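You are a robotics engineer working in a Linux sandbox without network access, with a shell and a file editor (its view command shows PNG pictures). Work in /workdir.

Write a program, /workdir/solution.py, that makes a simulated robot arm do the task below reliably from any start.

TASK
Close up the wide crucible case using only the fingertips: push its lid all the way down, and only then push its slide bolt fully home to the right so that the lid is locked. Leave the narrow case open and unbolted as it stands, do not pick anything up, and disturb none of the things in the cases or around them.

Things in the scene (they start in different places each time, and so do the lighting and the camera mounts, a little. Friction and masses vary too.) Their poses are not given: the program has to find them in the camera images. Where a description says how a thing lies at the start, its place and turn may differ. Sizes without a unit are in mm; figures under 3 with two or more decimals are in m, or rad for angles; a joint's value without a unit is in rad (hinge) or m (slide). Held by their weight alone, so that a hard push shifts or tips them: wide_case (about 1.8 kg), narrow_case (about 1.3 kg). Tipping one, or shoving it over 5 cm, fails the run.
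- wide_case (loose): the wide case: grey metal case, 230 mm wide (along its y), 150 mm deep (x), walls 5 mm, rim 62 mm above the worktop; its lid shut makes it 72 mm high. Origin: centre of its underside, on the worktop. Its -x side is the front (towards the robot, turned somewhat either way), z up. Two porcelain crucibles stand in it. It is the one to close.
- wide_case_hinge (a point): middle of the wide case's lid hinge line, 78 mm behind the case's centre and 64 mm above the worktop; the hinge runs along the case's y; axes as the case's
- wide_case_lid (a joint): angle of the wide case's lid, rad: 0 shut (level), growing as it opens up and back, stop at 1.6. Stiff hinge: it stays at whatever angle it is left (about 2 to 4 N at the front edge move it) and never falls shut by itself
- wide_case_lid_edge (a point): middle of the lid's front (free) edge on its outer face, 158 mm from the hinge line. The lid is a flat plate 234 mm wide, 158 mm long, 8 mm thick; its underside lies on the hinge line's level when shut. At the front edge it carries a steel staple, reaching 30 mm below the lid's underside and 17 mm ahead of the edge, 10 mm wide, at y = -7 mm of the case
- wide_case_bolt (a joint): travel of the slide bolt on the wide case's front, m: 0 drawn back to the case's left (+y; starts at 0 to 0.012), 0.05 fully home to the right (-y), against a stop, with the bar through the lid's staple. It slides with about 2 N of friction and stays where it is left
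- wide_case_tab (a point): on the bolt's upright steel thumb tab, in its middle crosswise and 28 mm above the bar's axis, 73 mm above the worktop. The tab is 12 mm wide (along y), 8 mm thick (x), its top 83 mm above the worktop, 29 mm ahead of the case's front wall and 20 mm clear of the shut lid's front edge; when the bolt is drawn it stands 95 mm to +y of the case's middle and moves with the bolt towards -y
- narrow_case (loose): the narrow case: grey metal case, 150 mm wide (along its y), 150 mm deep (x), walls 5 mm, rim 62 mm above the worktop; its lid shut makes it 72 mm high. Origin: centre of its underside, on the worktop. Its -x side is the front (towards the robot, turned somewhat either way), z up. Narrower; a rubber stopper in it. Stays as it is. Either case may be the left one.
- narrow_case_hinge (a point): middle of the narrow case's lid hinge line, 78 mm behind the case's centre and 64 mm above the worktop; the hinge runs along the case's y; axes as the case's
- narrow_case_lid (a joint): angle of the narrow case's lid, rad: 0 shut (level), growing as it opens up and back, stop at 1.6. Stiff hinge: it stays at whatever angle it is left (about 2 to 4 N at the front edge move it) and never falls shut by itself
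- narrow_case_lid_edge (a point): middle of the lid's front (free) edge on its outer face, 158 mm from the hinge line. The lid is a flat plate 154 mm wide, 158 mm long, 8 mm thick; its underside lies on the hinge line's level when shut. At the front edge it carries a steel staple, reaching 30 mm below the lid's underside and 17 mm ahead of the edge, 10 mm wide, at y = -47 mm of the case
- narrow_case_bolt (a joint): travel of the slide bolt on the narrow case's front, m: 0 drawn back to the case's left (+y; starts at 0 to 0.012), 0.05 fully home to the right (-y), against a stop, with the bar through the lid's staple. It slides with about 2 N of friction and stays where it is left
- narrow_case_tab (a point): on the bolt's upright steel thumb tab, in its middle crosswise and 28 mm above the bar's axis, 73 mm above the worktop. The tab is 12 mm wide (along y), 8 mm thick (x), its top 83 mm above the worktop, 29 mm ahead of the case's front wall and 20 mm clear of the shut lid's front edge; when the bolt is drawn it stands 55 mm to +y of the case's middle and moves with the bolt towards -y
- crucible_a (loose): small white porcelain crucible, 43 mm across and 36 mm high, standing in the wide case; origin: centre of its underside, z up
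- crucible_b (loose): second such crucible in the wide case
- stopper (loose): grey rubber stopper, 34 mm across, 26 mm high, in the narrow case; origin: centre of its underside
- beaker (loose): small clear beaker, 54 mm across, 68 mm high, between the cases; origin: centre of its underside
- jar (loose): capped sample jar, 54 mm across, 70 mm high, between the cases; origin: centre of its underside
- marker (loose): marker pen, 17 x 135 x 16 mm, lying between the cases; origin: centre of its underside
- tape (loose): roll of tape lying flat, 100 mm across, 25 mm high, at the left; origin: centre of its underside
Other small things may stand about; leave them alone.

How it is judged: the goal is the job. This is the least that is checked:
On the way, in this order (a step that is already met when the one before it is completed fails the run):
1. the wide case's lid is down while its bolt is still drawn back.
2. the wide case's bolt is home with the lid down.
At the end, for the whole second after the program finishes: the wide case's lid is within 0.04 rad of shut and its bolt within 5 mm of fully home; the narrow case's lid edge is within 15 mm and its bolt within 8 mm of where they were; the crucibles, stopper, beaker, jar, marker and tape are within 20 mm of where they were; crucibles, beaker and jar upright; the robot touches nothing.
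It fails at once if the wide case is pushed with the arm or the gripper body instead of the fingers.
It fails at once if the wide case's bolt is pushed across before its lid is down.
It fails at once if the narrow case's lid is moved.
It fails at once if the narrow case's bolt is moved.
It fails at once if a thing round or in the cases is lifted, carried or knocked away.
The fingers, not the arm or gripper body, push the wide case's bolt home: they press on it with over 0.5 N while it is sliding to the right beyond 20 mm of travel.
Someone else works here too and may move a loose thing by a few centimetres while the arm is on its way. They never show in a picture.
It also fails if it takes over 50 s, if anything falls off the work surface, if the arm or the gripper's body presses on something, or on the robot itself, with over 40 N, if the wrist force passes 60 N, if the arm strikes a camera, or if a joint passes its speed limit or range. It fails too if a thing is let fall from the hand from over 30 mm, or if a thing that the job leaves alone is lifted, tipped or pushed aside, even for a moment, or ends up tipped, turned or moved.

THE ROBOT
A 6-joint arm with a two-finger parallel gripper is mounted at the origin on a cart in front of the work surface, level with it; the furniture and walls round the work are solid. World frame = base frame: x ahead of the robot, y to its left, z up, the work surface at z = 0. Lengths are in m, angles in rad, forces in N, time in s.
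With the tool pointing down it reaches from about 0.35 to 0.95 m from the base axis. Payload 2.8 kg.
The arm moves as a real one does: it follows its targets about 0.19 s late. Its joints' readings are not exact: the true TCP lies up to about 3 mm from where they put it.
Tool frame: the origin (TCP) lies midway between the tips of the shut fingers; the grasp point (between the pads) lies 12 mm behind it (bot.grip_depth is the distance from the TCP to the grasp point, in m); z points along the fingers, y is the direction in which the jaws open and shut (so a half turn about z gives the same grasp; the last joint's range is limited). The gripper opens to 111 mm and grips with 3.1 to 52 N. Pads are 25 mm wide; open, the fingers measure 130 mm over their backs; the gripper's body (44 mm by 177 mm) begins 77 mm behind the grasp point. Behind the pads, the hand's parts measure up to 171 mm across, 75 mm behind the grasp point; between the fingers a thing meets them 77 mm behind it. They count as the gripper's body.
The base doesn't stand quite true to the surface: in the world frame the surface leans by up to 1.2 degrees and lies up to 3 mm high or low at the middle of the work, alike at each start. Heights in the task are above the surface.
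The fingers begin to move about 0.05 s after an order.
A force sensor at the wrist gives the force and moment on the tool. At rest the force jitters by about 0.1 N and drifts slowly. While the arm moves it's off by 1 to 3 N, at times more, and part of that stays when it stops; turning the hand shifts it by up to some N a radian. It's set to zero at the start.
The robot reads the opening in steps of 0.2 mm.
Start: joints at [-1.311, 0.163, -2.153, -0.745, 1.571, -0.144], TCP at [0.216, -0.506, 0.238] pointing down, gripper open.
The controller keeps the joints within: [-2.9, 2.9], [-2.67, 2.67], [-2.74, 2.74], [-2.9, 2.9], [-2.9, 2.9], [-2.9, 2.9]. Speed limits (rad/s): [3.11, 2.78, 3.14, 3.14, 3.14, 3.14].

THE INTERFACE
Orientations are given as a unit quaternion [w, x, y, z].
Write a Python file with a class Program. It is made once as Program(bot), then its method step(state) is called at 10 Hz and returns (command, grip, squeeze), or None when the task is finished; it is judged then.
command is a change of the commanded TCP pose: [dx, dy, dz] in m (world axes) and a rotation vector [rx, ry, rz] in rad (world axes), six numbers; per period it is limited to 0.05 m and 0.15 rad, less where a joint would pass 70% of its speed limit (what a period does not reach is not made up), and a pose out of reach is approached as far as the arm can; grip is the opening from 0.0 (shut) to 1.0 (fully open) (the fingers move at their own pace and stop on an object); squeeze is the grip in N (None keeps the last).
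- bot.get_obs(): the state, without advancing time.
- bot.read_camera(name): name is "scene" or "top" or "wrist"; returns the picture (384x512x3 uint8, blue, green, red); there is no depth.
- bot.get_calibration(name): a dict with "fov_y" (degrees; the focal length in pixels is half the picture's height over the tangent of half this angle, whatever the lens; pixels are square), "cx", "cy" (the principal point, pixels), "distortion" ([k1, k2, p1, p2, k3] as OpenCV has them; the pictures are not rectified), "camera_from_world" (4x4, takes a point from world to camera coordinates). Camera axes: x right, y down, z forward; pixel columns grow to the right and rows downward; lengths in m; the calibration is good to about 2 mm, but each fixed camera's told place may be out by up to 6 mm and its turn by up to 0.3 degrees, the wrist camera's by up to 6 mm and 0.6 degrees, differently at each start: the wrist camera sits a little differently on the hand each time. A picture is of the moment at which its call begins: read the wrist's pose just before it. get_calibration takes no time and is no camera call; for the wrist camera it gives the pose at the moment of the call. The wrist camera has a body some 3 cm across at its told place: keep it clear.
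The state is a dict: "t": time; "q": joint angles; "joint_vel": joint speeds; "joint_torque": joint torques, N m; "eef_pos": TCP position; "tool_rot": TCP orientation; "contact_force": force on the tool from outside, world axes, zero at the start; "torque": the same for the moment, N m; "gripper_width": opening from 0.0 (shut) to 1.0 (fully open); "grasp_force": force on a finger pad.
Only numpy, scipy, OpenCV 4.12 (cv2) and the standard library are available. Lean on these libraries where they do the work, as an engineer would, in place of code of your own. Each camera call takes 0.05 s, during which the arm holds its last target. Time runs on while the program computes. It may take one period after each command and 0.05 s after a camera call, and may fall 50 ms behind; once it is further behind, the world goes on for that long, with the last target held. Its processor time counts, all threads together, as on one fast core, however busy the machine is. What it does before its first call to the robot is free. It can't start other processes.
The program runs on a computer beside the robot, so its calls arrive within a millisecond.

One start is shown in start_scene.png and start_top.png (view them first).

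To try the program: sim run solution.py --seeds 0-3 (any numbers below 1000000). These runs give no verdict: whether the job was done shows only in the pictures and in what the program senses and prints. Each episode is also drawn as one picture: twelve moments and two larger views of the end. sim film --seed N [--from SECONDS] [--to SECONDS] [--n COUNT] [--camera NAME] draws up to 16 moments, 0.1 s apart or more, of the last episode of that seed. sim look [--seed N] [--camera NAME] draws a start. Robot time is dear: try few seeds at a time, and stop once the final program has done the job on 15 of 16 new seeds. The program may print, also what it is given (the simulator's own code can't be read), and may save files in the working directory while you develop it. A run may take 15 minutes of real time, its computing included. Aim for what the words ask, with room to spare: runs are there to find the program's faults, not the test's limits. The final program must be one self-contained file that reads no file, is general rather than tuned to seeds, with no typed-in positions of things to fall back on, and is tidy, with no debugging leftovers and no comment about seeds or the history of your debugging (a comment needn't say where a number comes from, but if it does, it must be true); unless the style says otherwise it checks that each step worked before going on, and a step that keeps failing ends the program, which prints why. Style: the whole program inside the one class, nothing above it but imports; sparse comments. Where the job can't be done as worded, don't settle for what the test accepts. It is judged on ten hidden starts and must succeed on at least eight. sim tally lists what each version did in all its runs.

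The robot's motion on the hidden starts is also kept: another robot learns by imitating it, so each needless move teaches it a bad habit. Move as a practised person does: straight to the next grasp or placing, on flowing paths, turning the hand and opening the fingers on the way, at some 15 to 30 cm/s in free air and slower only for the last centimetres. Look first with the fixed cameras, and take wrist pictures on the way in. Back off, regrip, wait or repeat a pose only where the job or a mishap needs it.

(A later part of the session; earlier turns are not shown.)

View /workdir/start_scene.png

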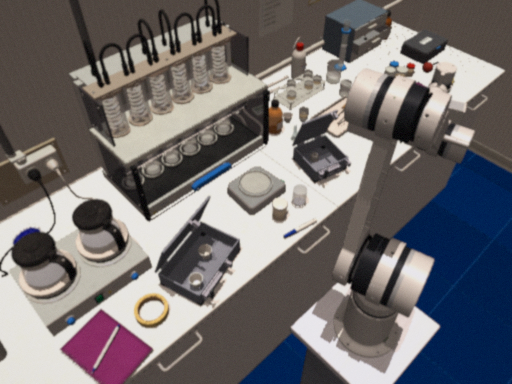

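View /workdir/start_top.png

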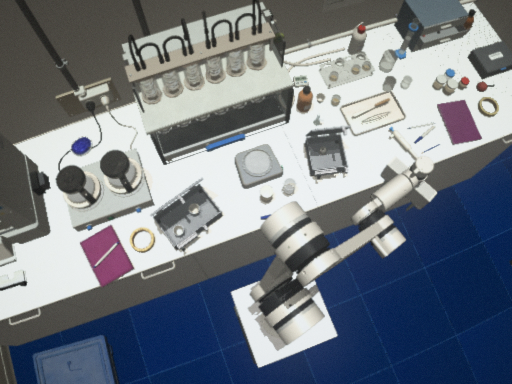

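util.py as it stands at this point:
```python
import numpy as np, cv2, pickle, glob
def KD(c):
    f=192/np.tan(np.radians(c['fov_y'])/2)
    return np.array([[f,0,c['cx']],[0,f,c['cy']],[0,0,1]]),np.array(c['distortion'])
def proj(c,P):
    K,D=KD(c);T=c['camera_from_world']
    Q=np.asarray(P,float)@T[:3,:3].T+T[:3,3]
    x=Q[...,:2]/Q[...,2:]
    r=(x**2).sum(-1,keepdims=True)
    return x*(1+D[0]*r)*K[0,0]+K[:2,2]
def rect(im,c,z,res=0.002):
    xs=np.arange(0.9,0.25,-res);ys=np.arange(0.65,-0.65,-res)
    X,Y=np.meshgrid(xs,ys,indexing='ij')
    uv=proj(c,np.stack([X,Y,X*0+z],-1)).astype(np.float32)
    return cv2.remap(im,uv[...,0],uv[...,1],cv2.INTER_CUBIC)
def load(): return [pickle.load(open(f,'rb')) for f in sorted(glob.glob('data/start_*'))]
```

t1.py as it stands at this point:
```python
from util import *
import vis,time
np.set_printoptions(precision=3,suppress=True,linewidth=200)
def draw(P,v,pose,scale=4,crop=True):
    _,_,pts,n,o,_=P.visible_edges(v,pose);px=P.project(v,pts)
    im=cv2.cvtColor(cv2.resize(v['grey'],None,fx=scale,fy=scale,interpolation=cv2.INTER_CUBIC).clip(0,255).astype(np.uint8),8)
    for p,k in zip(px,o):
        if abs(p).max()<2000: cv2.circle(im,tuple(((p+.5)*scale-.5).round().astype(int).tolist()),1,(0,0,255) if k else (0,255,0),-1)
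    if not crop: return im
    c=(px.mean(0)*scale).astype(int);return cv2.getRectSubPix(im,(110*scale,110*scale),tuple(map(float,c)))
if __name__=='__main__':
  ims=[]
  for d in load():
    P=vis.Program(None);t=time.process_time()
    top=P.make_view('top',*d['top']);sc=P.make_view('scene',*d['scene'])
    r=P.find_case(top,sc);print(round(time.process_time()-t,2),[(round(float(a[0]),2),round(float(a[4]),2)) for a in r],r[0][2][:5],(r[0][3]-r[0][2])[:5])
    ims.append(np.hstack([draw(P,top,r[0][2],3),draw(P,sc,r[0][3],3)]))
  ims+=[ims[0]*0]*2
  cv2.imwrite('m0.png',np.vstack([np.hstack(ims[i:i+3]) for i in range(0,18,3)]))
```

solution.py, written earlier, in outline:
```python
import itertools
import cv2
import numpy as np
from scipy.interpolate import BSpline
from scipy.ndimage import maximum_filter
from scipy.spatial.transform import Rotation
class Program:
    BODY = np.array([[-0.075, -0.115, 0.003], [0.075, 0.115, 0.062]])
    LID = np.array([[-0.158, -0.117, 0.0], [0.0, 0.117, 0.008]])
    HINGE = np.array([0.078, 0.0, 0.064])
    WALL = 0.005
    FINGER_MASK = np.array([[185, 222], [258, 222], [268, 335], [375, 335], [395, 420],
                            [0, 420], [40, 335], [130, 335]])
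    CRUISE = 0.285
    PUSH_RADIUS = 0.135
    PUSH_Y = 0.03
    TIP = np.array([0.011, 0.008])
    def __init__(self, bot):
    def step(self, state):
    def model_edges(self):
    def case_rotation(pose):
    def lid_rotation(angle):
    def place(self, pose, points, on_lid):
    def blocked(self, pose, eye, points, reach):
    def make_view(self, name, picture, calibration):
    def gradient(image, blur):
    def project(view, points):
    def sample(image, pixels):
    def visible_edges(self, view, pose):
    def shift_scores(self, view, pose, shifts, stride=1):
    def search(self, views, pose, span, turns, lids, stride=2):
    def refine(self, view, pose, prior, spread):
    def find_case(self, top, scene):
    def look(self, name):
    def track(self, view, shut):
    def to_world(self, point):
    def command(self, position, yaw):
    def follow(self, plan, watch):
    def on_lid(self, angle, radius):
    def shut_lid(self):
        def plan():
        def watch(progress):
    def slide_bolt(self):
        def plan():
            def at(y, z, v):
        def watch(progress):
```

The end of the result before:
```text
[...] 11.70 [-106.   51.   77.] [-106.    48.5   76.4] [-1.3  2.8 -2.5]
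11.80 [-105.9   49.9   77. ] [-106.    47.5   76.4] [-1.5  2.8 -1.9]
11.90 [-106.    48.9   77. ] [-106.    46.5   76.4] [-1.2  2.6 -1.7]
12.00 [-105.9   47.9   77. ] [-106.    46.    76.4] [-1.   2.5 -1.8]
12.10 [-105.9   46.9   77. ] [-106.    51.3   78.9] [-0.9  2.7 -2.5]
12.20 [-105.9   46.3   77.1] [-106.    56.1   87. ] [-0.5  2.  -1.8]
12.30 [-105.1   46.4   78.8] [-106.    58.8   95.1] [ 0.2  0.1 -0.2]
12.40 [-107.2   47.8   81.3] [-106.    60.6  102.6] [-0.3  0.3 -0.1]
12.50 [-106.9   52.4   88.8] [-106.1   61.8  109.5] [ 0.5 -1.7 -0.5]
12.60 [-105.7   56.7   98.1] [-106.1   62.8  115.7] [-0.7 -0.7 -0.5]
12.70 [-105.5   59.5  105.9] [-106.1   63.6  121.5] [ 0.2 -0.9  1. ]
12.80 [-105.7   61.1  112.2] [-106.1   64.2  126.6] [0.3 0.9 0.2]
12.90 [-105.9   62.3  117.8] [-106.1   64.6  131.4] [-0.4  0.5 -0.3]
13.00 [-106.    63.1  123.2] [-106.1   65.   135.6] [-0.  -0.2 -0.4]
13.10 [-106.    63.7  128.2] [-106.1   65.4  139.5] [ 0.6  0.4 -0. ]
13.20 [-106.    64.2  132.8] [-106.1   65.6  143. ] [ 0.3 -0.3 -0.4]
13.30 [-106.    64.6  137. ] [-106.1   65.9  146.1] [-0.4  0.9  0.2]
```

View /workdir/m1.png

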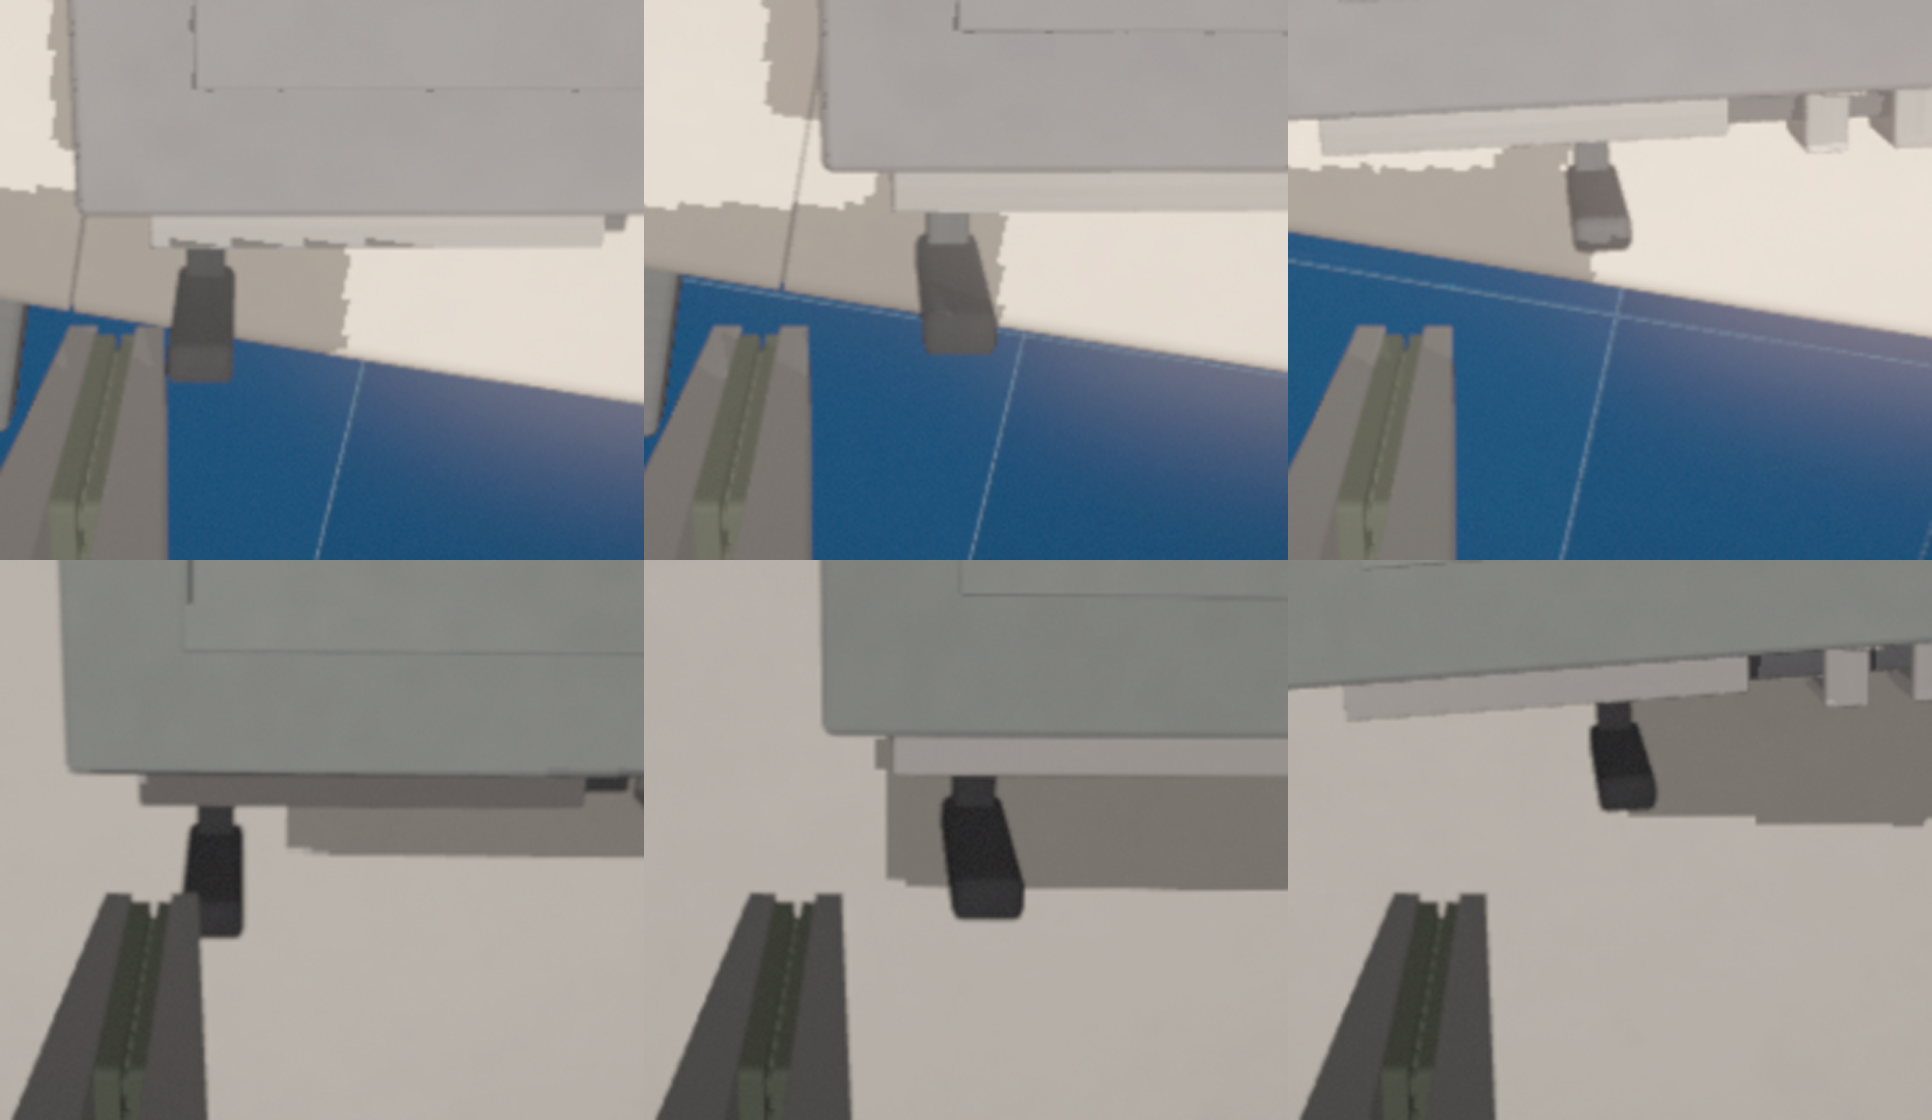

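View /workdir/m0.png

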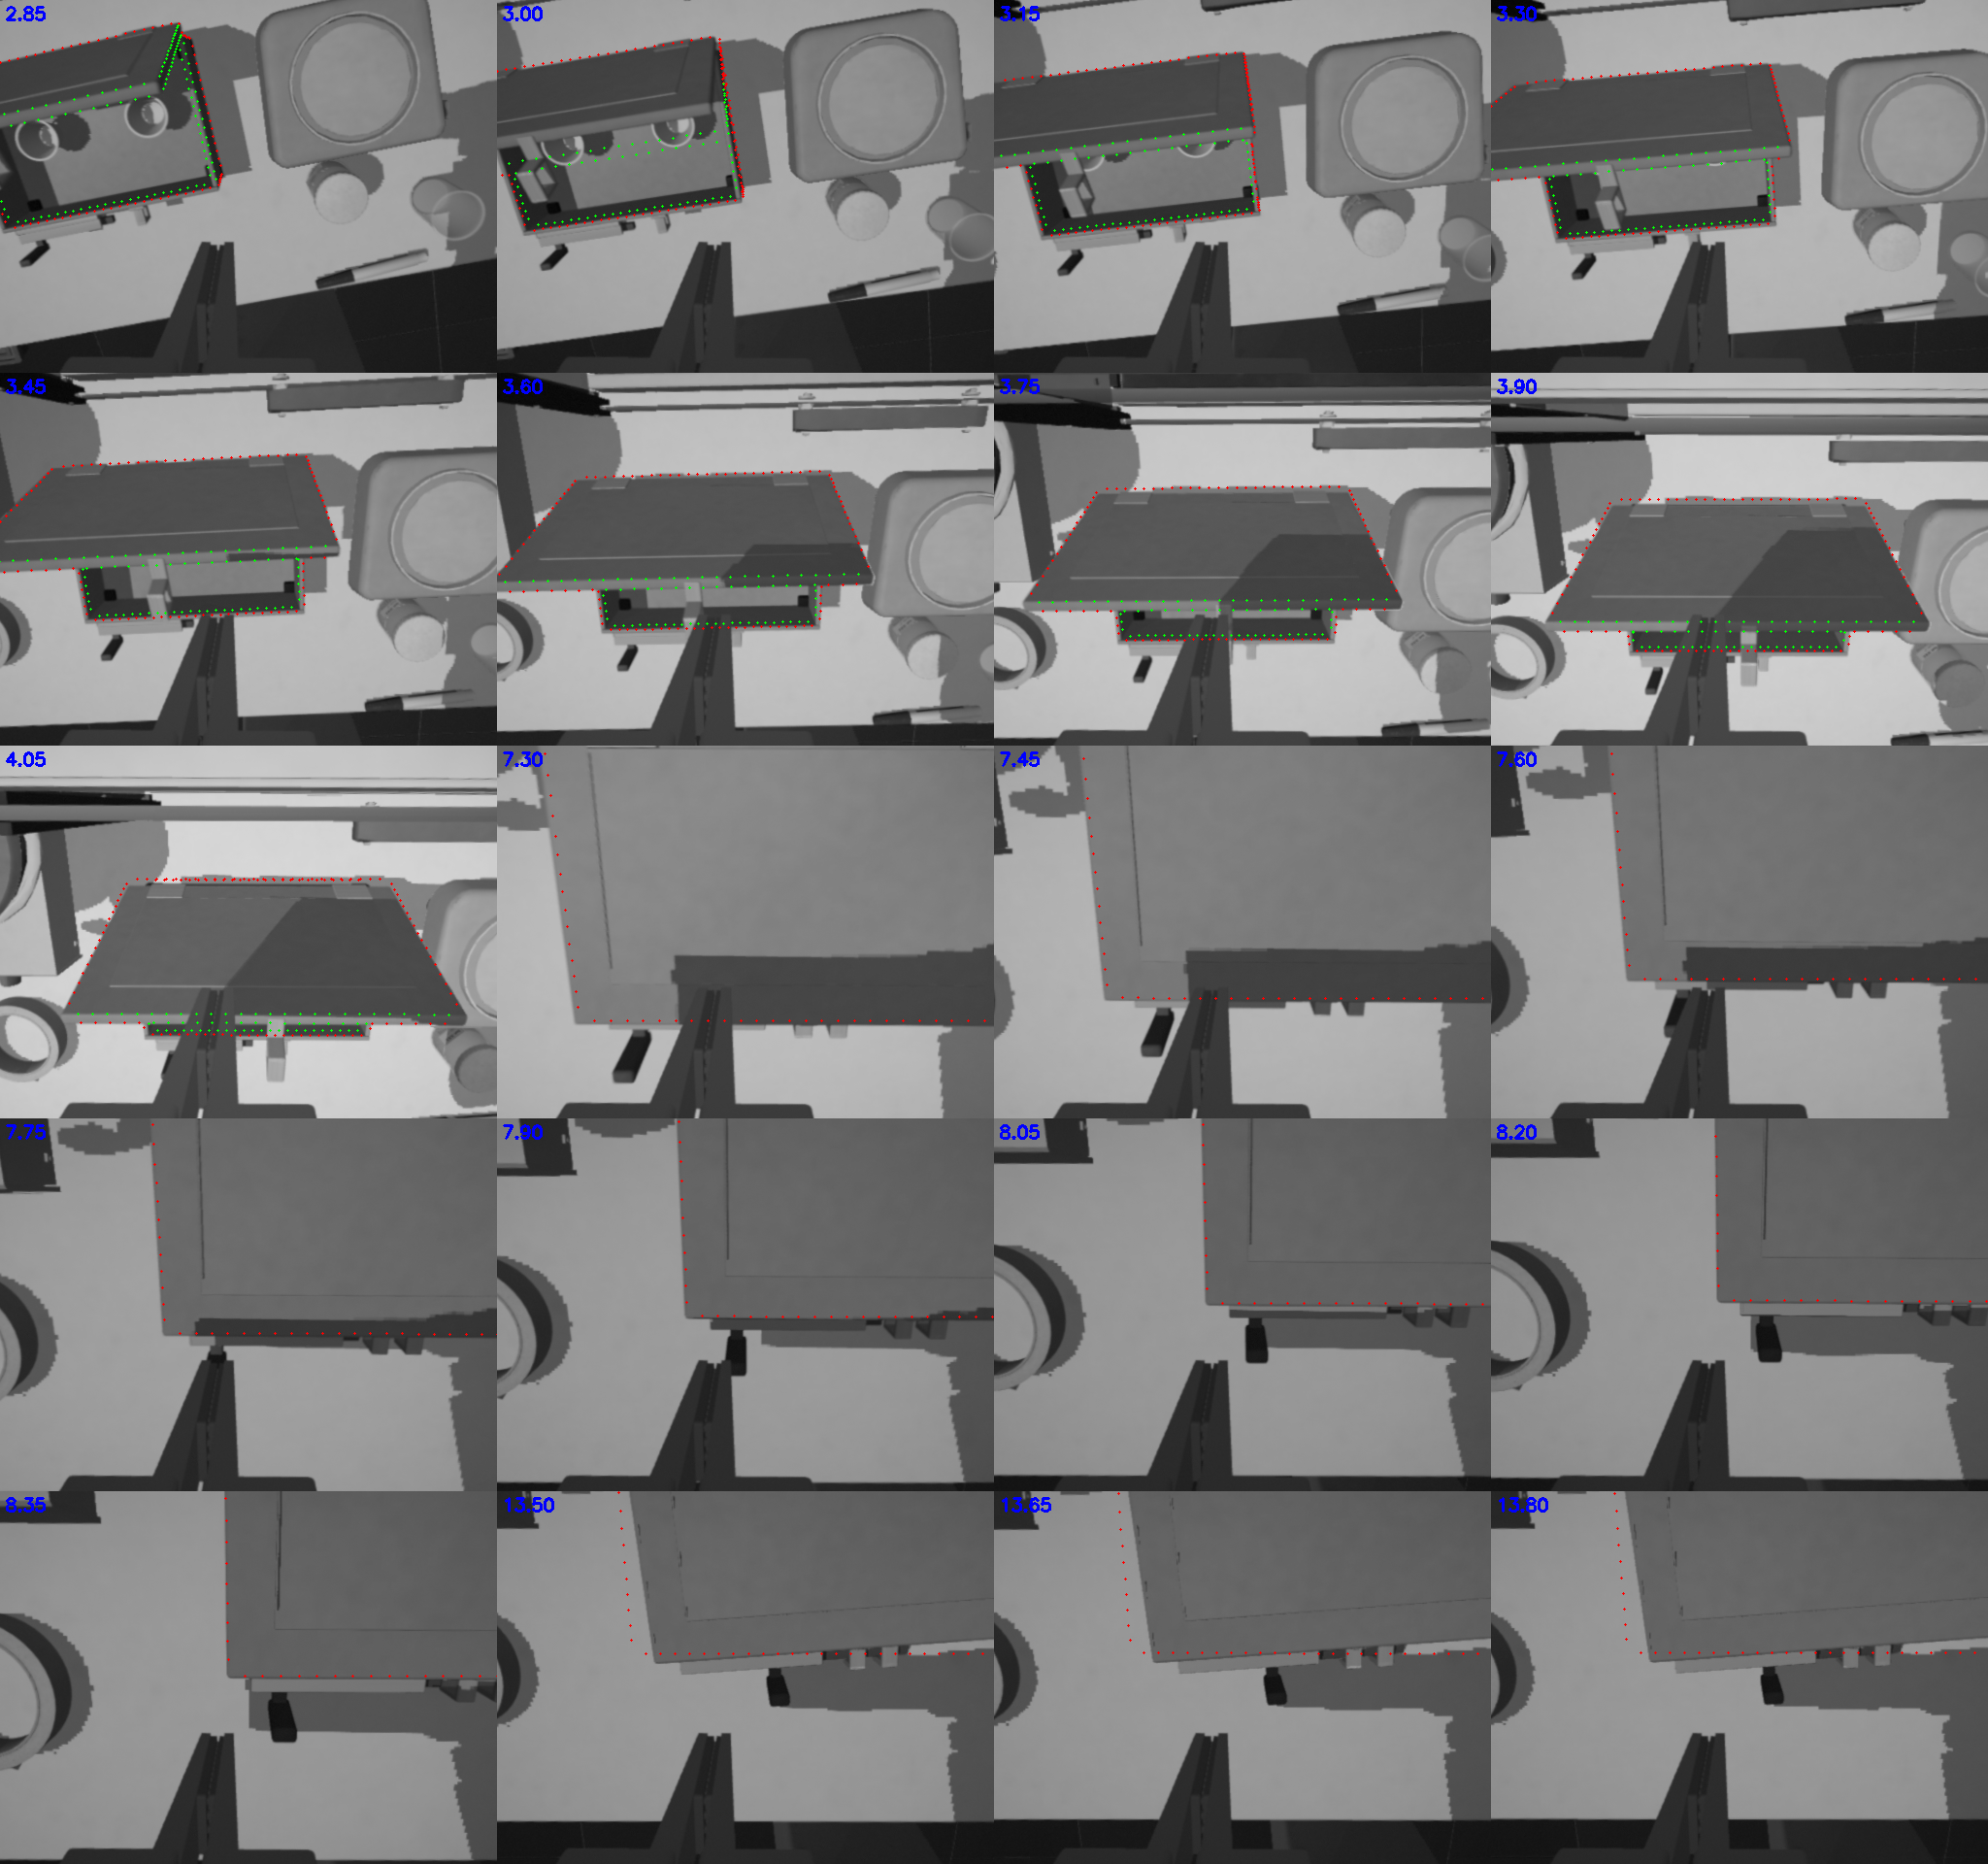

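```bash
cd /workdir; cat > solution.py <<'E'
import itertools

import cv2
import numpy as np
from scipy.interpolate import BSpline
from scipy.ndimage import gaussian_filter1d, maximum_filter, uniform_filter1d
from scipy.spatial.transform import Rotation


class Program:
    """Shuts the wide case's lid with the closed fingertips, then slides its bolt home.

    The case's pose is [x, y, z, yaw, lid angle, roll, pitch]; sizes are in the case's frame.
    """

    BODY = np.array([[-0.075, -0.115, 0.003], [0.075, 0.115, 0.062]])
    LID = np.array([[-0.158, -0.117, 0.0], [0.0, 0.117, 0.008]])
    HINGE = np.array([0.078, 0.0, 0.064])
    WALL = 0.005
    LID_ROUNDING = 0.0025
    LID_TOP = 0.072
    TAB_X, TAB_DRAWN, TAB_HOME, TAB_HALF_WIDTH = -0.104, 0.095, 0.045, 0.006

    TIP_HALF_WIDTH, TIP_HALF_THICKNESS = 0.011, 0.008
    FINGERS_IN_PICTURE = np.array([[185, 222], [258, 222], [268, 335], [375, 335], [395, 420],
                                   [0, 420], [40, 335], [130, 335]])
    CRUISE_HEIGHT = 0.285
    POSE_SPREAD = np.array([0.02, 0.02, 0.005, 0.1, 0.1, 0.01, 0.01])
    TRIES = 3

    def __init__(self, bot):
        self.bot = bot
        self.undistort = {}
        self.edges = self.model_edges()
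        self.case = self.covariance = None
        self.seen_at = -np.inf
        self.job = self.run()

    def step(self, state):
        self.state = state
        return next(self.job, None)

    # ---- the job ----

    def run(self):
        self.target = np.array(self.state["eef_pos"])
        forward = Rotation.from_quat(self.state["tool_rot"], scalar_first=True).apply([1, 0, 0])
        self.yaw = np.arctan2(forward[1], forward[0])
        for action in (self.locate_case, self.shut_lid, self.slide_bolt):
            for _ in range(self.TRIES):
                fault = yield from action()
                if fault is None:
                    break
                print(f"{action.__name__}: {fault}")
            else:
                print(f"Giving up: {action.__name__} failed {self.TRIES} times.")
                return
        print("The lid is shut and the bolt is home.")

    def locate_case(self):
        if not self.find_case():
            yield self.command(self.target, self.yaw)
            return "the fixed cameras do not show the wide case"

    def shut_lid(self):
        """Fly over the lid, hook down behind it and sweep it shut, until it stops on the rim."""
        start, start_yaw = self.target.copy(), self.yaw

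        def plan():
            yaw, clear = self.case[3], self.case[4] + 0.16
            behind = self.on_lid(clear, 0.146)
            above = np.r_[behind[:2], self.CRUISE_HEIGHT]
            across = np.r_[above[:2] - start[:2], 0]
            near = above - across * min(0.5, 0.08 / np.linalg.norm(across))
            points = [[*start, start_yaw, 0.3],
                      [*(start + 0.2 * across)[:2], self.CRUISE_HEIGHT, 0.8 * start_yaw + 0.2 * yaw, 0.3],
                      [*near, yaw, 0.2], [*above, yaw, 0.12], [*behind, yaw, 0.10]]
            # Spiralling in towards the hinge makes the tips' friction press the case onto the worktop.
            sweep = zip(np.linspace(max(clear - 0.1, 0.26), 0.25, 8), np.linspace(0.136, 0.126, 8),
                        [0.07, 0.11, 0.16, 0.16, 0.16, 0.16, 0.16, 0.12])
            points += [[*self.on_lid(angle, radius), yaw, speed] for angle, radius, speed in sweep]
            shut = self.on_lid(0, 0.126)
            return points + [[*(shut + [0, 0, up]), yaw, speed]
                             for up, speed in ((0.012, 0.03), (0.009, 0.01), (0.007, 0.01), (-0.014, 0.01))]

        def watch():
            force, tcp = self.state["contact_force"], self.state["eef_pos"]
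            if np.linalg.norm(force) > 16 or (self.to_case(tcp)[2] < 0.095 and force[2] > 9):
                return "stop"
            if self.stage < 3.3 and np.linalg.norm((tcp - self.on_lid(self.case[4], 0.158))[:2]) < 0.2:
                self.track_case(self.look("wrist"))
            if 2.3 < self.stage < 3.3 and not self.on_course():
                return "hold"

        outcome = yield from self.follow(plan, watch)
        if outcome == "stop" and abs(self.to_case(self.state["eef_pos"])[2] - self.LID_TOP) < 0.012:
            self.lid_height = self.state["eef_pos"][2]
            self.case[4] = 0
            self.covariance = np.diag(np.array([0.004, 0.004, 0.003, 0.02, 1e-4, 0.005, 0.005]) ** 2)
            return None
        yield from self.withdraw(self.CRUISE_HEIGHT)
        self.find_case()
        return {"stop": "the fingers were stopped before the lid was down",
                "hold": "the wrist camera does not show the case",
                "end": "the fingers did not feel the lid land"}[outcome]

    def slide_bolt(self):
        """Hop to the tab's left and push it; the case slips about as easily as the bolt, so the stop is judged by eye."""
        start, start_yaw = self.target.copy(), self.yaw
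        gaps = []

        def plan():
            gap = np.median(gaps[-3:]) if gaps else self.TAB_HALF_WIDTH + self.TIP_HALF_THICKNESS
            entry, end = self.TAB_DRAWN + 0.028, self.TAB_HOME + gap - 0.001
            # The push slopes down a little, again to keep the case seated.
            route = [(entry, 0.045, 0.12), (entry, 0.012, 0.08), (entry, 0.002, 0.05), (0.108, 0.001, 0.04),
                     (0.088, 0.0, 0.045), (end + 0.010, -0.001, 0.035), (end + 0.004, -0.0015, 0.02), (end, -0.002, 0.012)]
            return [[*start, start_yaw, 0.16], [*start[:2], self.lid_height + 0.035, start_yaw, 0.16]] + [
                [*self.to_world([self.TAB_X - 0.001, y, self.LID_TOP])[:2], self.lid_height + up, self.case[3], speed]
                for y, up, speed in route]

        def watch():
            if self.stage > 1.5 and np.linalg.norm(self.state["contact_force"]) > 12:
                return "stop"
            tip_y = self.to_case(self.state["eef_pos"])[1]
            if 0.9 < self.stage < 2.6:
                self.track_case(self.look("wrist"), drift=0.0001)
                if self.stage > 1.6 and not self.on_course():
                    return "hold"
            elif self.stage > 4 and tip_y < 0.09:
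                tab_y = self.measure_tab()
                gap = None if tab_y is None else self.to_case(self.state["eef_pos"])[1] - tab_y
                if gap is not None and 0.006 < gap < 0.023:
                    gaps.append(gap)

        outcome = yield from self.follow(plan, watch)
        if outcome == "hold":
            return "the wrist camera does not show the shut lid"
        if outcome == "end":
            for _ in range(2):
                yield self.command(self.target, self.yaw)
        yield from self.withdraw(self.lid_height + 0.045, aside=0.012)
        tab_y = self.measure_tab()
        if tab_y is None:
            return "the wrist camera does not show the tab"
        if tab_y > self.TAB_HOME + 0.0025:
            return f"the bolt is {1000 * (tab_y - self.TAB_HOME):.0f} mm short of home"

    # ---- motion ----

    def to_world(self, point):
        return self.case[:3] + self.case_rotation(self.case) @ point

    def to_case(self, point):
        return (point - self.case[:3]) @ self.case_rotation(self.case)

    def on_lid(self, angle, radius):
        """Where the TCP is when the fingertips' front edge lies on the lid's outer face."""
        point = self.lid_rotation(angle) @ [-radius, 0.03, self.LID[1, 2]] + self.HINGE
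        return self.to_world(point + [self.TIP_HALF_WIDTH, 0, 0])

    def on_course(self):
        return self.state["t"] - self.seen_at < 0.5 and np.linalg.norm(self.slack[:3]) < 0.008

    def command(self, position, yaw):
        move = position - self.target
        move *= min(1, 0.048 / (np.linalg.norm(move) + 1e-9))
        turn = np.clip(yaw - self.yaw, -0.14, 0.14)
        self.target, self.yaw = self.target + move, self.yaw + turn
        return np.r_[move, 0, 0, turn], 0.0, 20.0

    def follow(self, plan, watch=lambda: None):
        """Run along the spline over plan()'s [x, y, z, yaw, speed] points, laid out anew each period.

        self.stage runs from k - 1 to k while rounding point k. watch() may answer "hold" or "stop".
        Returns "end", "stop", or "hold" if held for too long.
        """
        self.stage, self.slack = 0.0, np.zeros(4)
        here, speed, held = np.r_[self.target, self.yaw], 0.0, 0.0
        while True:
            order = watch()
            if order == "stop" or held > 1.5:
                return order or "hold"
            points = np.array(plan())
            last = len(points) - 2
            curve = BSpline(np.r_[0, 0, 0:last + 1, last, last], points, 2)
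            stages = np.linspace(self.stage, last, 400)
            path = curve(stages)
            way = np.r_[0, np.cumsum(np.linalg.norm(np.diff(path[:, :3], axis=0), axis=1))]
            dt = 0.1 + min(self.bot.get_obs()["t"] - self.state["t"], 0.05)
            allowed = np.sqrt(path[:, 4] ** 2 + 2 * 0.4 * np.maximum(way - speed * dt, 0)).min()
            speed = min(max(speed + (-0.6 if order else 0.6) * dt, 0), allowed)
            held = held + dt if order else 0.0
            # A shift of the plan is taken up over a few periods.
            self.slack = here - path[0, :4]
            self.slack *= 1 - min(0.6, 0.014 / (np.linalg.norm(self.slack[:3]) + 1e-9))
            self.stage = np.interp(speed * dt, way, stages)
            here = curve(self.stage)[:4] + self.slack
            yield self.command(here[:3], here[3])
            if self.stage >= last:
                return "end"

    def withdraw(self, height, aside=0.0):
        start, yaw = self.target.copy(), self.yaw
        beside = start + aside * self.case_rotation(self.case)[:, 1] + [0, 0, 0.001]
        yield from self.follow(lambda: [[*start, yaw, 0.08], [*beside, yaw, 0.15], [*beside[:2], height, yaw, 0.06]])

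    # ---- finding the case ----

    def find_case(self):
        """Try the wide case's model on the dark patches that both fixed cameras see within reach."""
        views = self.look("top"), self.look("scene")
        X, Y = np.meshgrid(np.arange(0.30, 0.80, 0.01), np.arange(-0.70, 0.70, 0.01), indexing="ij")
        level = np.dstack([X, Y, np.full_like(X, 0.04)])
        greys = [self.sample(view["grey"], self.project(view, level)) for view in views]
        dark = np.min([np.clip((0.85 - grey / np.percentile(grey, 80)) / 0.25, 0, 1) for grey in greys], 0)
        blob = cv2.GaussianBlur(dark, (0, 0), 5) - cv2.GaussianBlur(dark, (0, 0), 11)
        peaks = sorted(map(tuple, np.argwhere(blob == maximum_filter(blob, 11))), key=lambda p: -blob[p])[:4]
        rough = [self.search(views, np.array([X[p], Y[p], 0, 0, 0, 0, 0]), 0.045, np.linspace(-0.7, 0.7, 13), [1.2])
                 for p in peaks]
        rough.sort(key=lambda guess: -guess[0])
        better = [self.search(views, pose, 0.02, [-0.04, 0.04], np.arange(0.7, 1.61, 0.1)) for _, pose in rough[:2]]
        pose = max(better, key=lambda guess: guess[0])[1]
        covariance = np.diag(np.array([0.05, 0.05, 0.002, 0.3, 0.3, 0.003, 0.003]) ** 2)
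        starts = [self.search([view], pose, 0.015, [0], [pose[4]])[1] for view in views]
        fits = [self.refine(view, start, start, covariance) for view, start in zip(views, starts)]
        if np.mean([fit["share"] for fit in fits]) < 0.62:
            return False
        self.case, self.covariance = np.mean([fit["pose"] for fit in fits], 0), np.diag(self.POSE_SPREAD ** 2)
        return True

    def track_case(self, view, drift=0.0005):
        """Update the pose from a wrist picture; if it no longer fits, look round for a case that has been moved."""
        shut = self.case[4] < 0.01
        noise = drift * np.array([1, 1, 0.5, 4, 0 if shut else 10, 2, 2])
        fit = self.refine(view, self.case, self.case, self.covariance + np.diag(noise ** 2))
        if fit["share"] < (0.6 if shut else 0.85):
            pose = self.search([view], self.case, 0.06, np.linspace(-0.18, 0.18, 7), [self.case[4]])[1]
            spread = self.POSE_SPREAD.copy()
            if shut:
                spread[[2, 4]] = 0.001, 1e-4
            else:
                pose = self.search([view], pose, 0.005, [0], pose[4] + np.linspace(-0.16, 0.16, 17))[1]
            other = self.refine(view, pose, pose, np.diag(spread ** 2))
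            if other["share"] > max(fit["share"] + 0.08, 0.85 if shut else 0.75):
                fit = other
        if fit["share"] < (0.6 if shut else 0.7) or fit["count"] < (18 if shut else 60):
            return False
        self.case, self.covariance, self.seen_at = fit["pose"], fit["covariance"], self.state["t"]
        return True

    def measure_tab(self):
        """The tab's y in the case's frame from a new wrist picture, or None."""
        view = self.look("wrist")
        if not self.track_case(view) and self.state["t"] - self.seen_at > 3:
            return None
        return self.find_tab(view)

    def find_tab(self, view):
        """The tab is a dark upright post; its right edge is the one the fingers never hide."""
        pitch = 0.00025
        ys = np.arange(0.02, 0.12, pitch)
        Z, Y = np.meshgrid(np.linspace(0.048, 0.078, 16), ys, indexing="ij")
        points = np.dstack([np.full_like(Y, self.TAB_X), Y, Z]) @ self.case_rotation(self.case).T + self.case[:3]
        level = np.log(self.sample(view["colour"], self.project(view, points)).max(2) + 15.0)
        edge = np.percentile(-gaussian_filter1d(level, 2, order=1), 35, axis=0) * 5
        half = round(self.TAB_HALF_WIDTH / pitch)
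        inside = np.roll(uniform_filter1d(level.mean(0), 2 * half - 6), -half)
        best = (edge - 0.5 * inside)[half:-3 * half].argmax() + half
        if edge[best] < 0.12:
            return None
        return ys[best] + self.TAB_HALF_WIDTH

    # ---- matching the case's edges to a picture ----

    def search(self, views, pose, span, turns, lid_angles):
        """Best (score, pose) on a grid round pose; views after the first may disagree with it by a centimetre."""
        steps = np.arange(-span, span + 1e-6, 0.005)
        shifts = np.array(list(itertools.product(steps, steps)))
        best = -np.inf, pose
        for turn, angle in itertools.product(turns, lid_angles):
            trial = pose.copy()
            trial[3:5] = pose[3] + turn, angle
            maps = [self.shift_scores(view, trial, shifts).reshape(len(steps), -1) for view in views]
            scores = maps[0] + sum(maximum_filter(other, 5) for other in maps[1:])
            if scores.max() > best[0]:
                trial[:2] += shifts[scores.argmax()]
                best = scores.max(), trial
        return best

    def shift_scores(self, view, pose, shifts):
        _, points, normals, outline, length = self.visible_edges(view, pose, self.edges[::2])
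        P = view["projection"]
        base, moved = np.float32(points @ P[:, :3].T + P[:, 3]), np.float32(shifts @ P[:, :2].T)
        u, v, w = (moved[:, k, None] + base[:, k] for k in range(3))
        w = np.maximum(w, 1e-3)
        gradient = cv2.remap(view["coarse"], u / w, v / w, cv2.INTER_LINEAR)
        match = gradient[..., 0] * np.float32(normals[:, 0]) + gradient[..., 1] * np.float32(normals[:, 1])
        # The outline is mostly dark against bright; inner edges may go either way.
        return (match ** 2 - 0.2) @ (0.3 * length) + (np.maximum(match, 0) ** 2 - 0.4) @ (0.7 * outline * length)

    def refine(self, view, pose, prior, covariance):
        """Robust iterated Kalman update of the pose, with the share of the main edges that were found."""
        stiffness = np.linalg.inv(covariance)
        for reach in np.maximum(np.array([2.5, 1.5, 1.0, 0.7]) * view["blur"], 2.0):
            edges, points, normals, outline, length = self.visible_edges(view, pose, self.edges)
            offsets = np.linspace(-reach, reach, 25)
            lines = self.project(view, points)[:, None] + offsets[:, None] * normals[:, None]
            seen = self.sample(view["usable"], lines).min(1) > 0
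            gradient = self.sample(view["fine"], lines)
            along = (gradient * normals[:, None]).sum(2)
            strength = np.abs(along) ** 3 / ((gradient ** 2).sum(2) + 1e-9)
            strength *= np.where(outline[:, None] & (along < 0), 0.6, 1.0)
            peak = (strength * np.exp(-0.5 * (offsets / reach) ** 2)).argmax(1)
            found = seen & (strength[np.arange(len(peak)), peak] > 0.012) & (peak > 0) & (peak < len(offsets) - 1)
            pixels = [self.project(view, self.place(pose + nudge, edges, edges[:, :3]))
                      for nudge in np.r_[np.zeros((1, 7)), 1e-5 * np.eye(7)]]
            J = ((np.array(pixels[1:]) - pixels[0]) * normals).sum(2).T / 1e-5
            error, change = offsets[peak], np.zeros(7)
            for _ in range(5):
                weight = found * length * np.where(outline, 0.3, 0.06) / (1 + ((error - J @ change) / (0.4 * reach)) ** 2)
                information = J.T @ (weight[:, None] * J) + stiffness
                change = np.linalg.solve(information, J.T @ (weight * error) + stiffness @ (prior - pose))
            pose = pose + change
        main = seen * length * np.where(outline, 1.0, 0.5 * edges[:, 9])
        good = found & (np.abs(error - J @ change) < 0.6 + 0.4 * view["blur"])
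        return dict(pose=pose, covariance=np.linalg.inv(information), count=main.sum(),
                    share=main @ good / max(main.sum(), 1))

    def look(self, name):
        calibration = self.bot.get_calibration(name)
        return self.make_view(name, self.bot.read_camera(name), calibration)

    def make_view(self, name, picture, calibration):
        focal = picture.shape[0] / 2 / np.tan(np.radians(calibration["fov_y"]) / 2)
        K = np.array([[focal, 0, calibration["cx"]], [0, focal, calibration["cy"]], [0, 0, 1]])
        if name not in self.undistort:
            self.undistort[name] = cv2.initUndistortRectifyMap(
                K, np.asarray(calibration["distortion"]), None, K, picture.shape[1::-1], cv2.CV_32FC1)
        colour = cv2.remap(picture, *self.undistort[name], cv2.INTER_LINEAR, borderMode=cv2.BORDER_REPLICATE)
        grey = np.float32(cv2.cvtColor(colour, cv2.COLOR_BGR2GRAY))
        usable = np.zeros(grey.shape, np.uint8)
        usable[4:-4, 4:-4] = 1
        if name == "wrist":
            cv2.fillPoly(usable, [self.FINGERS_IN_PICTURE], 0)
        blur = 3.5 if name == "wrist" else 1.0
        level = np.log(grey + 15)
        coarse = self.gradient(level, blur) * blur * usable[..., None]
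        coarse /= np.sqrt(coarse[..., :1] ** 2 + coarse[..., 1:] ** 2 + 0.06 ** 2)
        T = np.asarray(calibration["camera_from_world"])
        return dict(projection=K @ T[:3], eye=-T[:3, 3] @ T[:3, :3], colour=colour, grey=grey, usable=usable,
                    coarse=coarse, fine=self.gradient(level, 0.7), blur=blur)

    @staticmethod
    def gradient(image, blur):
        smooth = cv2.GaussianBlur(image, (0, 0), blur)
        return cv2.merge([cv2.Sobel(smooth, -1, 1, 0, scale=1 / 8), cv2.Sobel(smooth, -1, 0, 1, scale=1 / 8)])

    @staticmethod
    def project(view, points):
        h = points @ view["projection"][:, :3].T + view["projection"][:, 3]
        return h[..., :2] / np.maximum(h[..., 2:], 1e-3)

    @staticmethod
    def sample(image, pixels):
        return cv2.remap(image, np.float32(pixels), None, cv2.INTER_LINEAR)

    # ---- the case's model ----

    def model_edges(self):
        """Rows of samples along the edges: point, tangent, outward direction, whether on the lid."""
        rows = []
        opening = self.BODY + [[self.WALL, self.WALL, 0], [-self.WALL, -self.WALL, 0]]
        for box, on_lid in ((self.BODY, False), (opening, False), (self.LID, True)):
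            for axis, i, j in itertools.product(range(3), (0, 1), (0, 1)):
                a, b = [k for k in range(3) if k != axis]
                length = box[1, axis] - box[0, axis]
                hinge_line = on_lid and (axis, i, j) == (1, 1, 0)
                if length < 0.02 or hinge_line or (box is opening and (axis == 2 or j == 0)):
                    continue
                for s in np.linspace(box[0, axis] + 0.008, box[1, axis] - 0.008, int(length / 0.009)):
                    point, outward = np.zeros(3), np.zeros(3)
                    point[[axis, a, b]] = s, box[i, a], box[j, b]
                    outward[[a, b]] = 2 * i - 1, 2 * j - 1
                    rows.append(np.r_[point, np.eye(3)[axis], outward, on_lid])
        return np.array(rows)

    @staticmethod
    def case_rotation(pose):
        return cv2.Rodrigues(np.array([pose[5], pose[6], 0]))[0] @ cv2.Rodrigues(np.array([0, 0, pose[3]]))[0]

    @staticmethod
    def lid_rotation(angle):
        return cv2.Rodrigues(np.array([0.0, angle, 0.0]))[0]

    def place(self, pose, edges, points):
        swung = points @ self.lid_rotation(pose[4]).T + self.HINGE
        return np.where(edges[:, 9:] > 0, swung, points) @ self.case_rotation(pose).T + pose[:3]

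    def blocked(self, pose, eye, points, reach):
        """Whether each ray from the eye meets the case within `reach` times the way to its point."""
        turn = self.case_rotation(pose)
        eye, points = (eye - pose[:3]) @ turn, (points - pose[:3]) @ turn
        hit = np.zeros(len(points), bool)
        for box, origin, axes in ((self.BODY, 0, np.eye(3)), (self.LID, self.HINGE, self.lid_rotation(pose[4]))):
            shrunk = box + [[3e-4], [-3e-4]]
            t = (shrunk - (eye - origin) @ axes)[:, None] / ((points - eye) @ axes + 1e-12)
            hit |= t.min(0).max(1) < np.minimum(t.max(0).min(1), reach)
        return hit

    def visible_edges(self, view, pose, edges):
        """The unhidden samples, their world points, picture normals, whether on the outline, and seen lengths."""
        eye = view["eye"]
        edges = edges[~self.blocked(pose, eye, self.place(pose, edges, edges[:, :3]), 1.0)]
        points = self.place(pose, edges, edges[:, :3])
        tangent, outward = (self.place(pose, edges, edges[:, :3] + edges[:, k:k + 3]) - points for k in (3, 6))
        across = np.cross(tangent, points - eye) / np.linalg.norm(points - eye, axis=1, keepdims=True)
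        length = np.linalg.norm(across, axis=1) + 1e-9
        across *= (np.where((across * outward).sum(1) < 0, -1, 1) / length)[:, None]
        outline = ~(self.blocked(pose, eye, points + 0.002 * across, np.inf)
                    | self.blocked(pose, eye, points + 0.008 * across, np.inf))
        pixels = self.project(view, points)
        normals = (self.project(view, points + 1e-3 * tangent) - pixels) @ [[0, 1], [-1, 0]]
        normals *= np.sign((normals * (self.project(view, points + 1e-3 * across) - pixels)).sum(1))[:, None]
        normals /= np.linalg.norm(normals, axis=1, keepdims=True) + 1e-12
        grazed = edges[:, 9] * ((across * outward).sum(1) > 1)
        points += self.LID_ROUNDING * grazed[:, None] * (across - outward)
        return edges, points, normals, outline, length
E
cat > t1.py <<'E'
from util import *
import solution,time
np.set_printoptions(precision=4,suppress=True,linewidth=200)
def draw(P,v,pose,scale=4,crop=True):
    _,pts,n,o,_=P.visible_edges(v,pose,P.edges);px=P.project(v,pts)
    im=cv2.resize(v['colour'],None,fx=scale,fy=scale,interpolation=cv2.INTER_CUBIC)
    for p,k in zip(px,o):
        if abs(p).max()<2000: cv2.circle(im,tuple(((p+.5)*scale-.5).round().astype(int).tolist()),1,(0,0,255) if k else (0,255,0),-1)
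    if not crop: return im
    c=(px.mean(0)*scale).astype(int);return cv2.getRectSubPix(im,(110*scale,110*scale),tuple(map(float,c)))
class Spy(solution.Program):
    def refine(s,*a):
        f=super().refine(*a);s.fits.append((round(float(f['share']),2),int(f['count'])));return f
if __name__=='__main__':
  for d in load():
    P=Spy(None);t=time.process_time();P.fits=[]
    P.look=lambda n:P.make_view(n,*d[n])
    print(P.find_case(),round(time.process_time()-t,2),P.case,P.fits)
E
cat > t2.py <<'E'
from t1 import *
import sys
for tag in sys.argv[1:]:
    L=pickle.load(open('data/run_%s.pkl'%tag,'rb'));P=Spy(None);P.fits=[]
    d={p[0]:p[1:3] for p in L['pics'][:2]};P.look=lambda n:P.make_view(n,*d[n]);P.find_case();print(tag,P.case)
    for n,im,cal,st,c in L['pics'][2:]:
        if n!='wrist':continue
        P.state=st;P.fits=[]
        if c[4]<.01 and P.case[4]>.01:
            P.case[4]=0;P.covariance = np.diag(np.array([0.004, 0.004, 0.003, 0.02, 1e-4, 0.005, 0.005]) ** 2)
        t=time.process_time();v=P.make_view(n,im,cal);ok=P.track_case(v,.0005 if c[4]>.01 else .0001)
        tab=P.find_tab(v) if c[4]<.01 else None
        print('%.2f'%st['t'],ok,P.case,P.fits,tab and round(tab*1e3,1),round(P.to_case(st['eef_pos'])[1]*1e3,1),round(time.process_time()-t,3))
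E
export OMP_NUM_THREADS=1; python3 t1.py; python3 t2.py 2808 9155
```

```text
True 0.43 [ 0.4907 -0.3841 -0.0002  0.1796  1.2314  0.0003  0.0001] [(0.91, 139), (0.88, 115)]
True 0.43 [ 0.4939  0.1445 -0.0003  0.2162  1.3199  0.     -0.    ] [(0.82, 119), (0.87, 115)]
True 0.42 [ 0.464  -0.4798 -0.0002  0.1143  1.3068  0.0002 -0.    ] [(0.9, 112), (0.68, 115)]
True 0.42 [ 0.594   0.1458 -0.0002 -0.0002  1.2294  0.0001 -0.0001] [(0.76, 101), (0.81, 113)]
True 0.51 [ 0.455  -0.461  -0.0003 -0.0749  1.1497  0.0002 -0.0001] [(0.86, 137), (0.7, 114)]
True 0.49 [ 0.4933  0.1925 -0.0003 -0.4583  1.2784  0.0001 -0.0001] [(0.89, 106), (0.85, 112)]
True 0.36 [ 0.4393  0.1903  0.      0.069   1.1149 -0.0001 -0.0001] [(0.87, 113), (0.9, 111)]
True 0.46 [ 0.4645 -0.4241 -0.0002 -0.2994  1.0047 -0.     -0.    ] [(0.88, 119), (0.69, 112)]
True 0.46 [ 0.4906  0.1833 -0.0002  0.3411  1.2869 -0.0001 -0.0001] [(0.86, 120), (0.86, 113)]
True 0.32 [ 0.4662 -0.4334 -0.0003  0.0939  1.4038  0.0002 -0.    ] [(0.9, 111), (0.82, 116)]
True 0.28 [ 0.49    0.1233 -0.0001 -0.1095  1.1023 -0.     -0.0001] [(0.8, 114), (0.85, 109)]
True 0.28 [ 0.5199  0.1438 -0.0002 -0.1134  1.0871 -0.0001 -0.0001] [(0.82, 114), (0.86, 108)]
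True 0.28 [ 0.476  -0.3588 -0.0002 -0.0246  1.355   0.0001 -0.    ] [(0.7, 108), (0.88, 117)]
True 0.29 [ 0.4826 -0.3767 -0.0001 -0.5259  1.1256 -0.     -0.    ] [(0.87, 119), (0.9, 112)]
True 0.32 [ 0.461  -0.3842 -0.0002  0.1931  1.1048  0.0002  0.0001] [(0.84, 122), (0.85, 129)]
True 0.35 [ 0.5218  0.1204 -0.0003 -0.0194  1.0775  0.     -0.0001] [(0.85, 113), (0.84, 109)]
2808 [ 0.4907 -0.3841 -0.0002  0.1796  1.2314  0.0003  0.0001]
1.14 True [ 0.4899 -0.3897 -0.0063  0.1673  1.2222 -0.0002 -0.0112] [(0.97, 67)] None -27.3 0.033
1.29 True [ 0.492  -0.3945 -0.0076  0.1513  1.2716 -0.0019 -0.0143] [(0.73, 61), (0.82, 63)] None -14.5 0.093
1.44 True [ 0.4925 -0.3946 -0.0091  0.1682  1.2464 -0.0042 -0.0152] [(0.78, 77), (0.89, 78)] None -6.2 0.087
1.59 True [ 0.4922 -0.3949 -0.0088  0.1724  1.2507 -0.001  -0.0217] [(0.98, 102)] None 1.1 0.029
1.74 True [ 0.4918 -0.3954 -0.0083  0.1742  1.2583 -0.0004 -0.0305] [(0.94, 107)] None 8.2 0.025
1.89 True [ 0.4914 -0.3954 -0.0076  0.1759  1.2653 -0.0007 -0.0374] [(0.89, 99)] None 14.4 0.026
2.04 True [ 0.4912 -0.3957 -0.0072  0.1776  1.2716 -0.0002 -0.0422] [(0.94, 89)] None 20.4 0.027
2.19 True [ 0.4911 -0.3959 -0.0067  0.1782  1.2677 -0.0011 -0.0395] [(0.91, 112)] None 26.2 0.027
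2.34 True [ 0.4909 -0.3959 -0.0063  0.1788  1.2697  0.0001 -0.0396] [(0.92, 100)] None 26.5 0.022
5.69 True [ 0.4874 -0.3931 -0.0044  0.1829  0.      0.0015 -0.0381] [(0.82, 31)] 93.3 40.3 0.023
5.84 True [ 0.4885 -0.3937 -0.003   0.1813  0.      0.0026 -0.0367] [(0.93, 30)] 93.8 53.9 0.021
5.99 True [ 0.4893 -0.3941 -0.0018  0.1805  0.      0.0036 -0.0357] [(0.93, 28)] 87.3 71.8 0.023
6.14 True [ 0.49   -0.3945 -0.0007  0.1795  0.      0.0044 -0.0349] [(0.96, 25)] 100.5 87.4 0.023
6.29 True [ 0.4903 -0.3946 -0.0002  0.1791  0.      0.0046 -0.0346] [(1.0, 27)] 94.0 101.8 0.025
6.44 True [ 0.4906 -0.3947  0.0002  0.1785  0.      0.0049 -0.0344] [(1.0, 25)] 93.8 113.9 0.024
6.59 True [ 0.4908 -0.3948  0.0005  0.1784  0.      0.0048 -0.0341] [(0.93, 24)] 93.5 119.5 0.026
6.74 True [ 0.4909 -0.3948  0.0006  0.1782  0.      0.0049 -0.034 ] [(0.92, 22)] 93.5 121.8 0.023
11.89 True [ 0.4938 -0.3984  0.0006  0.2318  0.      0.0059 -0.0322] [(0.28, 31), (1.0, 32)] 44.8 75.9 0.049
12.04 True [ 0.4937 -0.3984  0.0006  0.2318  0.      0.0069 -0.0306] [(1.0, 32)] 44.8 75.2 0.023
12.19 True [ 0.4936 -0.3984  0.0006  0.2316  0.      0.0079 -0.0291] [(1.0, 32)] 44.8 75.4 0.024
9155 [ 0.594   0.1458 -0.0002 -0.0002  1.2294  0.0001 -0.0001]
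2.85 True [ 0.5882  0.1385 -0.0105 -0.0068  1.2578 -0.0021 -0.0007] [(1.0, 74)] None -138.5 0.032
3.00 True [ 0.5879  0.1379 -0.0099 -0.0075  1.2568 -0.0015 -0.0022] [(0.98, 91)] None -112.9 0.022
3.15 True [ 0.5877  0.1376 -0.0095 -0.0087  1.2588  0.0041 -0.0066] [(1.0, 94)] None -88.8 0.027
3.30 True [ 0.5875  0.1372 -0.0092 -0.0091  1.2612  0.0051 -0.011 ] [(0.9, 84)] None -67.5 0.025
3.45 True [ 0.5877  0.1365 -0.0087 -0.0088  1.2612  0.0057 -0.0147] [(0.86, 91)] None -44.4 0.025
3.60 True [ 0.5904  0.1357 -0.0018 -0.0049  1.2624 -0.0013 -0.0204] [(0.78, 95), (0.97, 94)] None -23.6 0.086
3.75 True [ 0.5907  0.1355 -0.0014 -0.0036  1.2634 -0.0039 -0.0232] [(0.82, 88), (0.87, 88)] None -3.5 0.066
3.90 True [ 0.59    0.1354 -0.0014 -0.0023  1.2768 -0.0058 -0.0297] [(0.8, 109), (0.69, 86)] None 13.2 0.065
4.05 True [ 0.5891  0.1356  0.     -0.0067  1.2682 -0.0041 -0.0202] [(0.77, 109), (0.9, 108)] None 24.2 0.067
7.30 True [ 0.5855  0.138   0.0018 -0.0115  0.     -0.0029 -0.0192] [(0.97, 31)] 89.3 41.1 0.021
7.45 True [ 0.5865  0.137   0.0035 -0.0119  0.     -0.0019 -0.0188] [(1.0, 30)] 89.5 56.1 0.024
7.60 True [ 0.5868  0.1367  0.0042 -0.0122  0.     -0.0012 -0.0186] [(1.0, 28)] 69.0 70.8 0.021
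7.75 True [ 0.5867  0.1367  0.0041 -0.0125  0.     -0.0005 -0.0186] [(0.96, 26)] 84.8 85.9 0.024
7.90 True [ 0.587   0.1365  0.0047 -0.0131  0.     -0.0006 -0.0186] [(0.97, 27)] 90.0 100.1 0.021
8.05 True [ 0.5871  0.1364  0.0048 -0.0127  0.     -0.0005 -0.0185] [(1.0, 26)] 89.5 112.9 0.025
8.20 True [ 0.5871  0.1363  0.0049 -0.0124  0.     -0.0003 -0.0185] [(1.0, 23)] 89.3 120.7 0.022
8.35 True [ 0.5871  0.1363  0.005  -0.0123  0.     -0.0001 -0.0186] [(1.0, 22)] 89.3 122.1 0.024
13.50 False [ 0.5871  0.1363  0.005  -0.0123  0.     -0.0001 -0.0186] [(0.27, 31), (0.51, 32)] None 64.5 0.044
13.65 False [ 0.5871  0.1363  0.005  -0.0123  0.     -0.0001 -0.0186] [(0.27, 31), (0.52, 29)] None 64.7 0.055
13.80 False [ 0.5871  0.1363  0.005  -0.0123  0.     -0.0001 -0.0186] [(0.27, 31), (0.53, 29)] None 64.6 0.052
```

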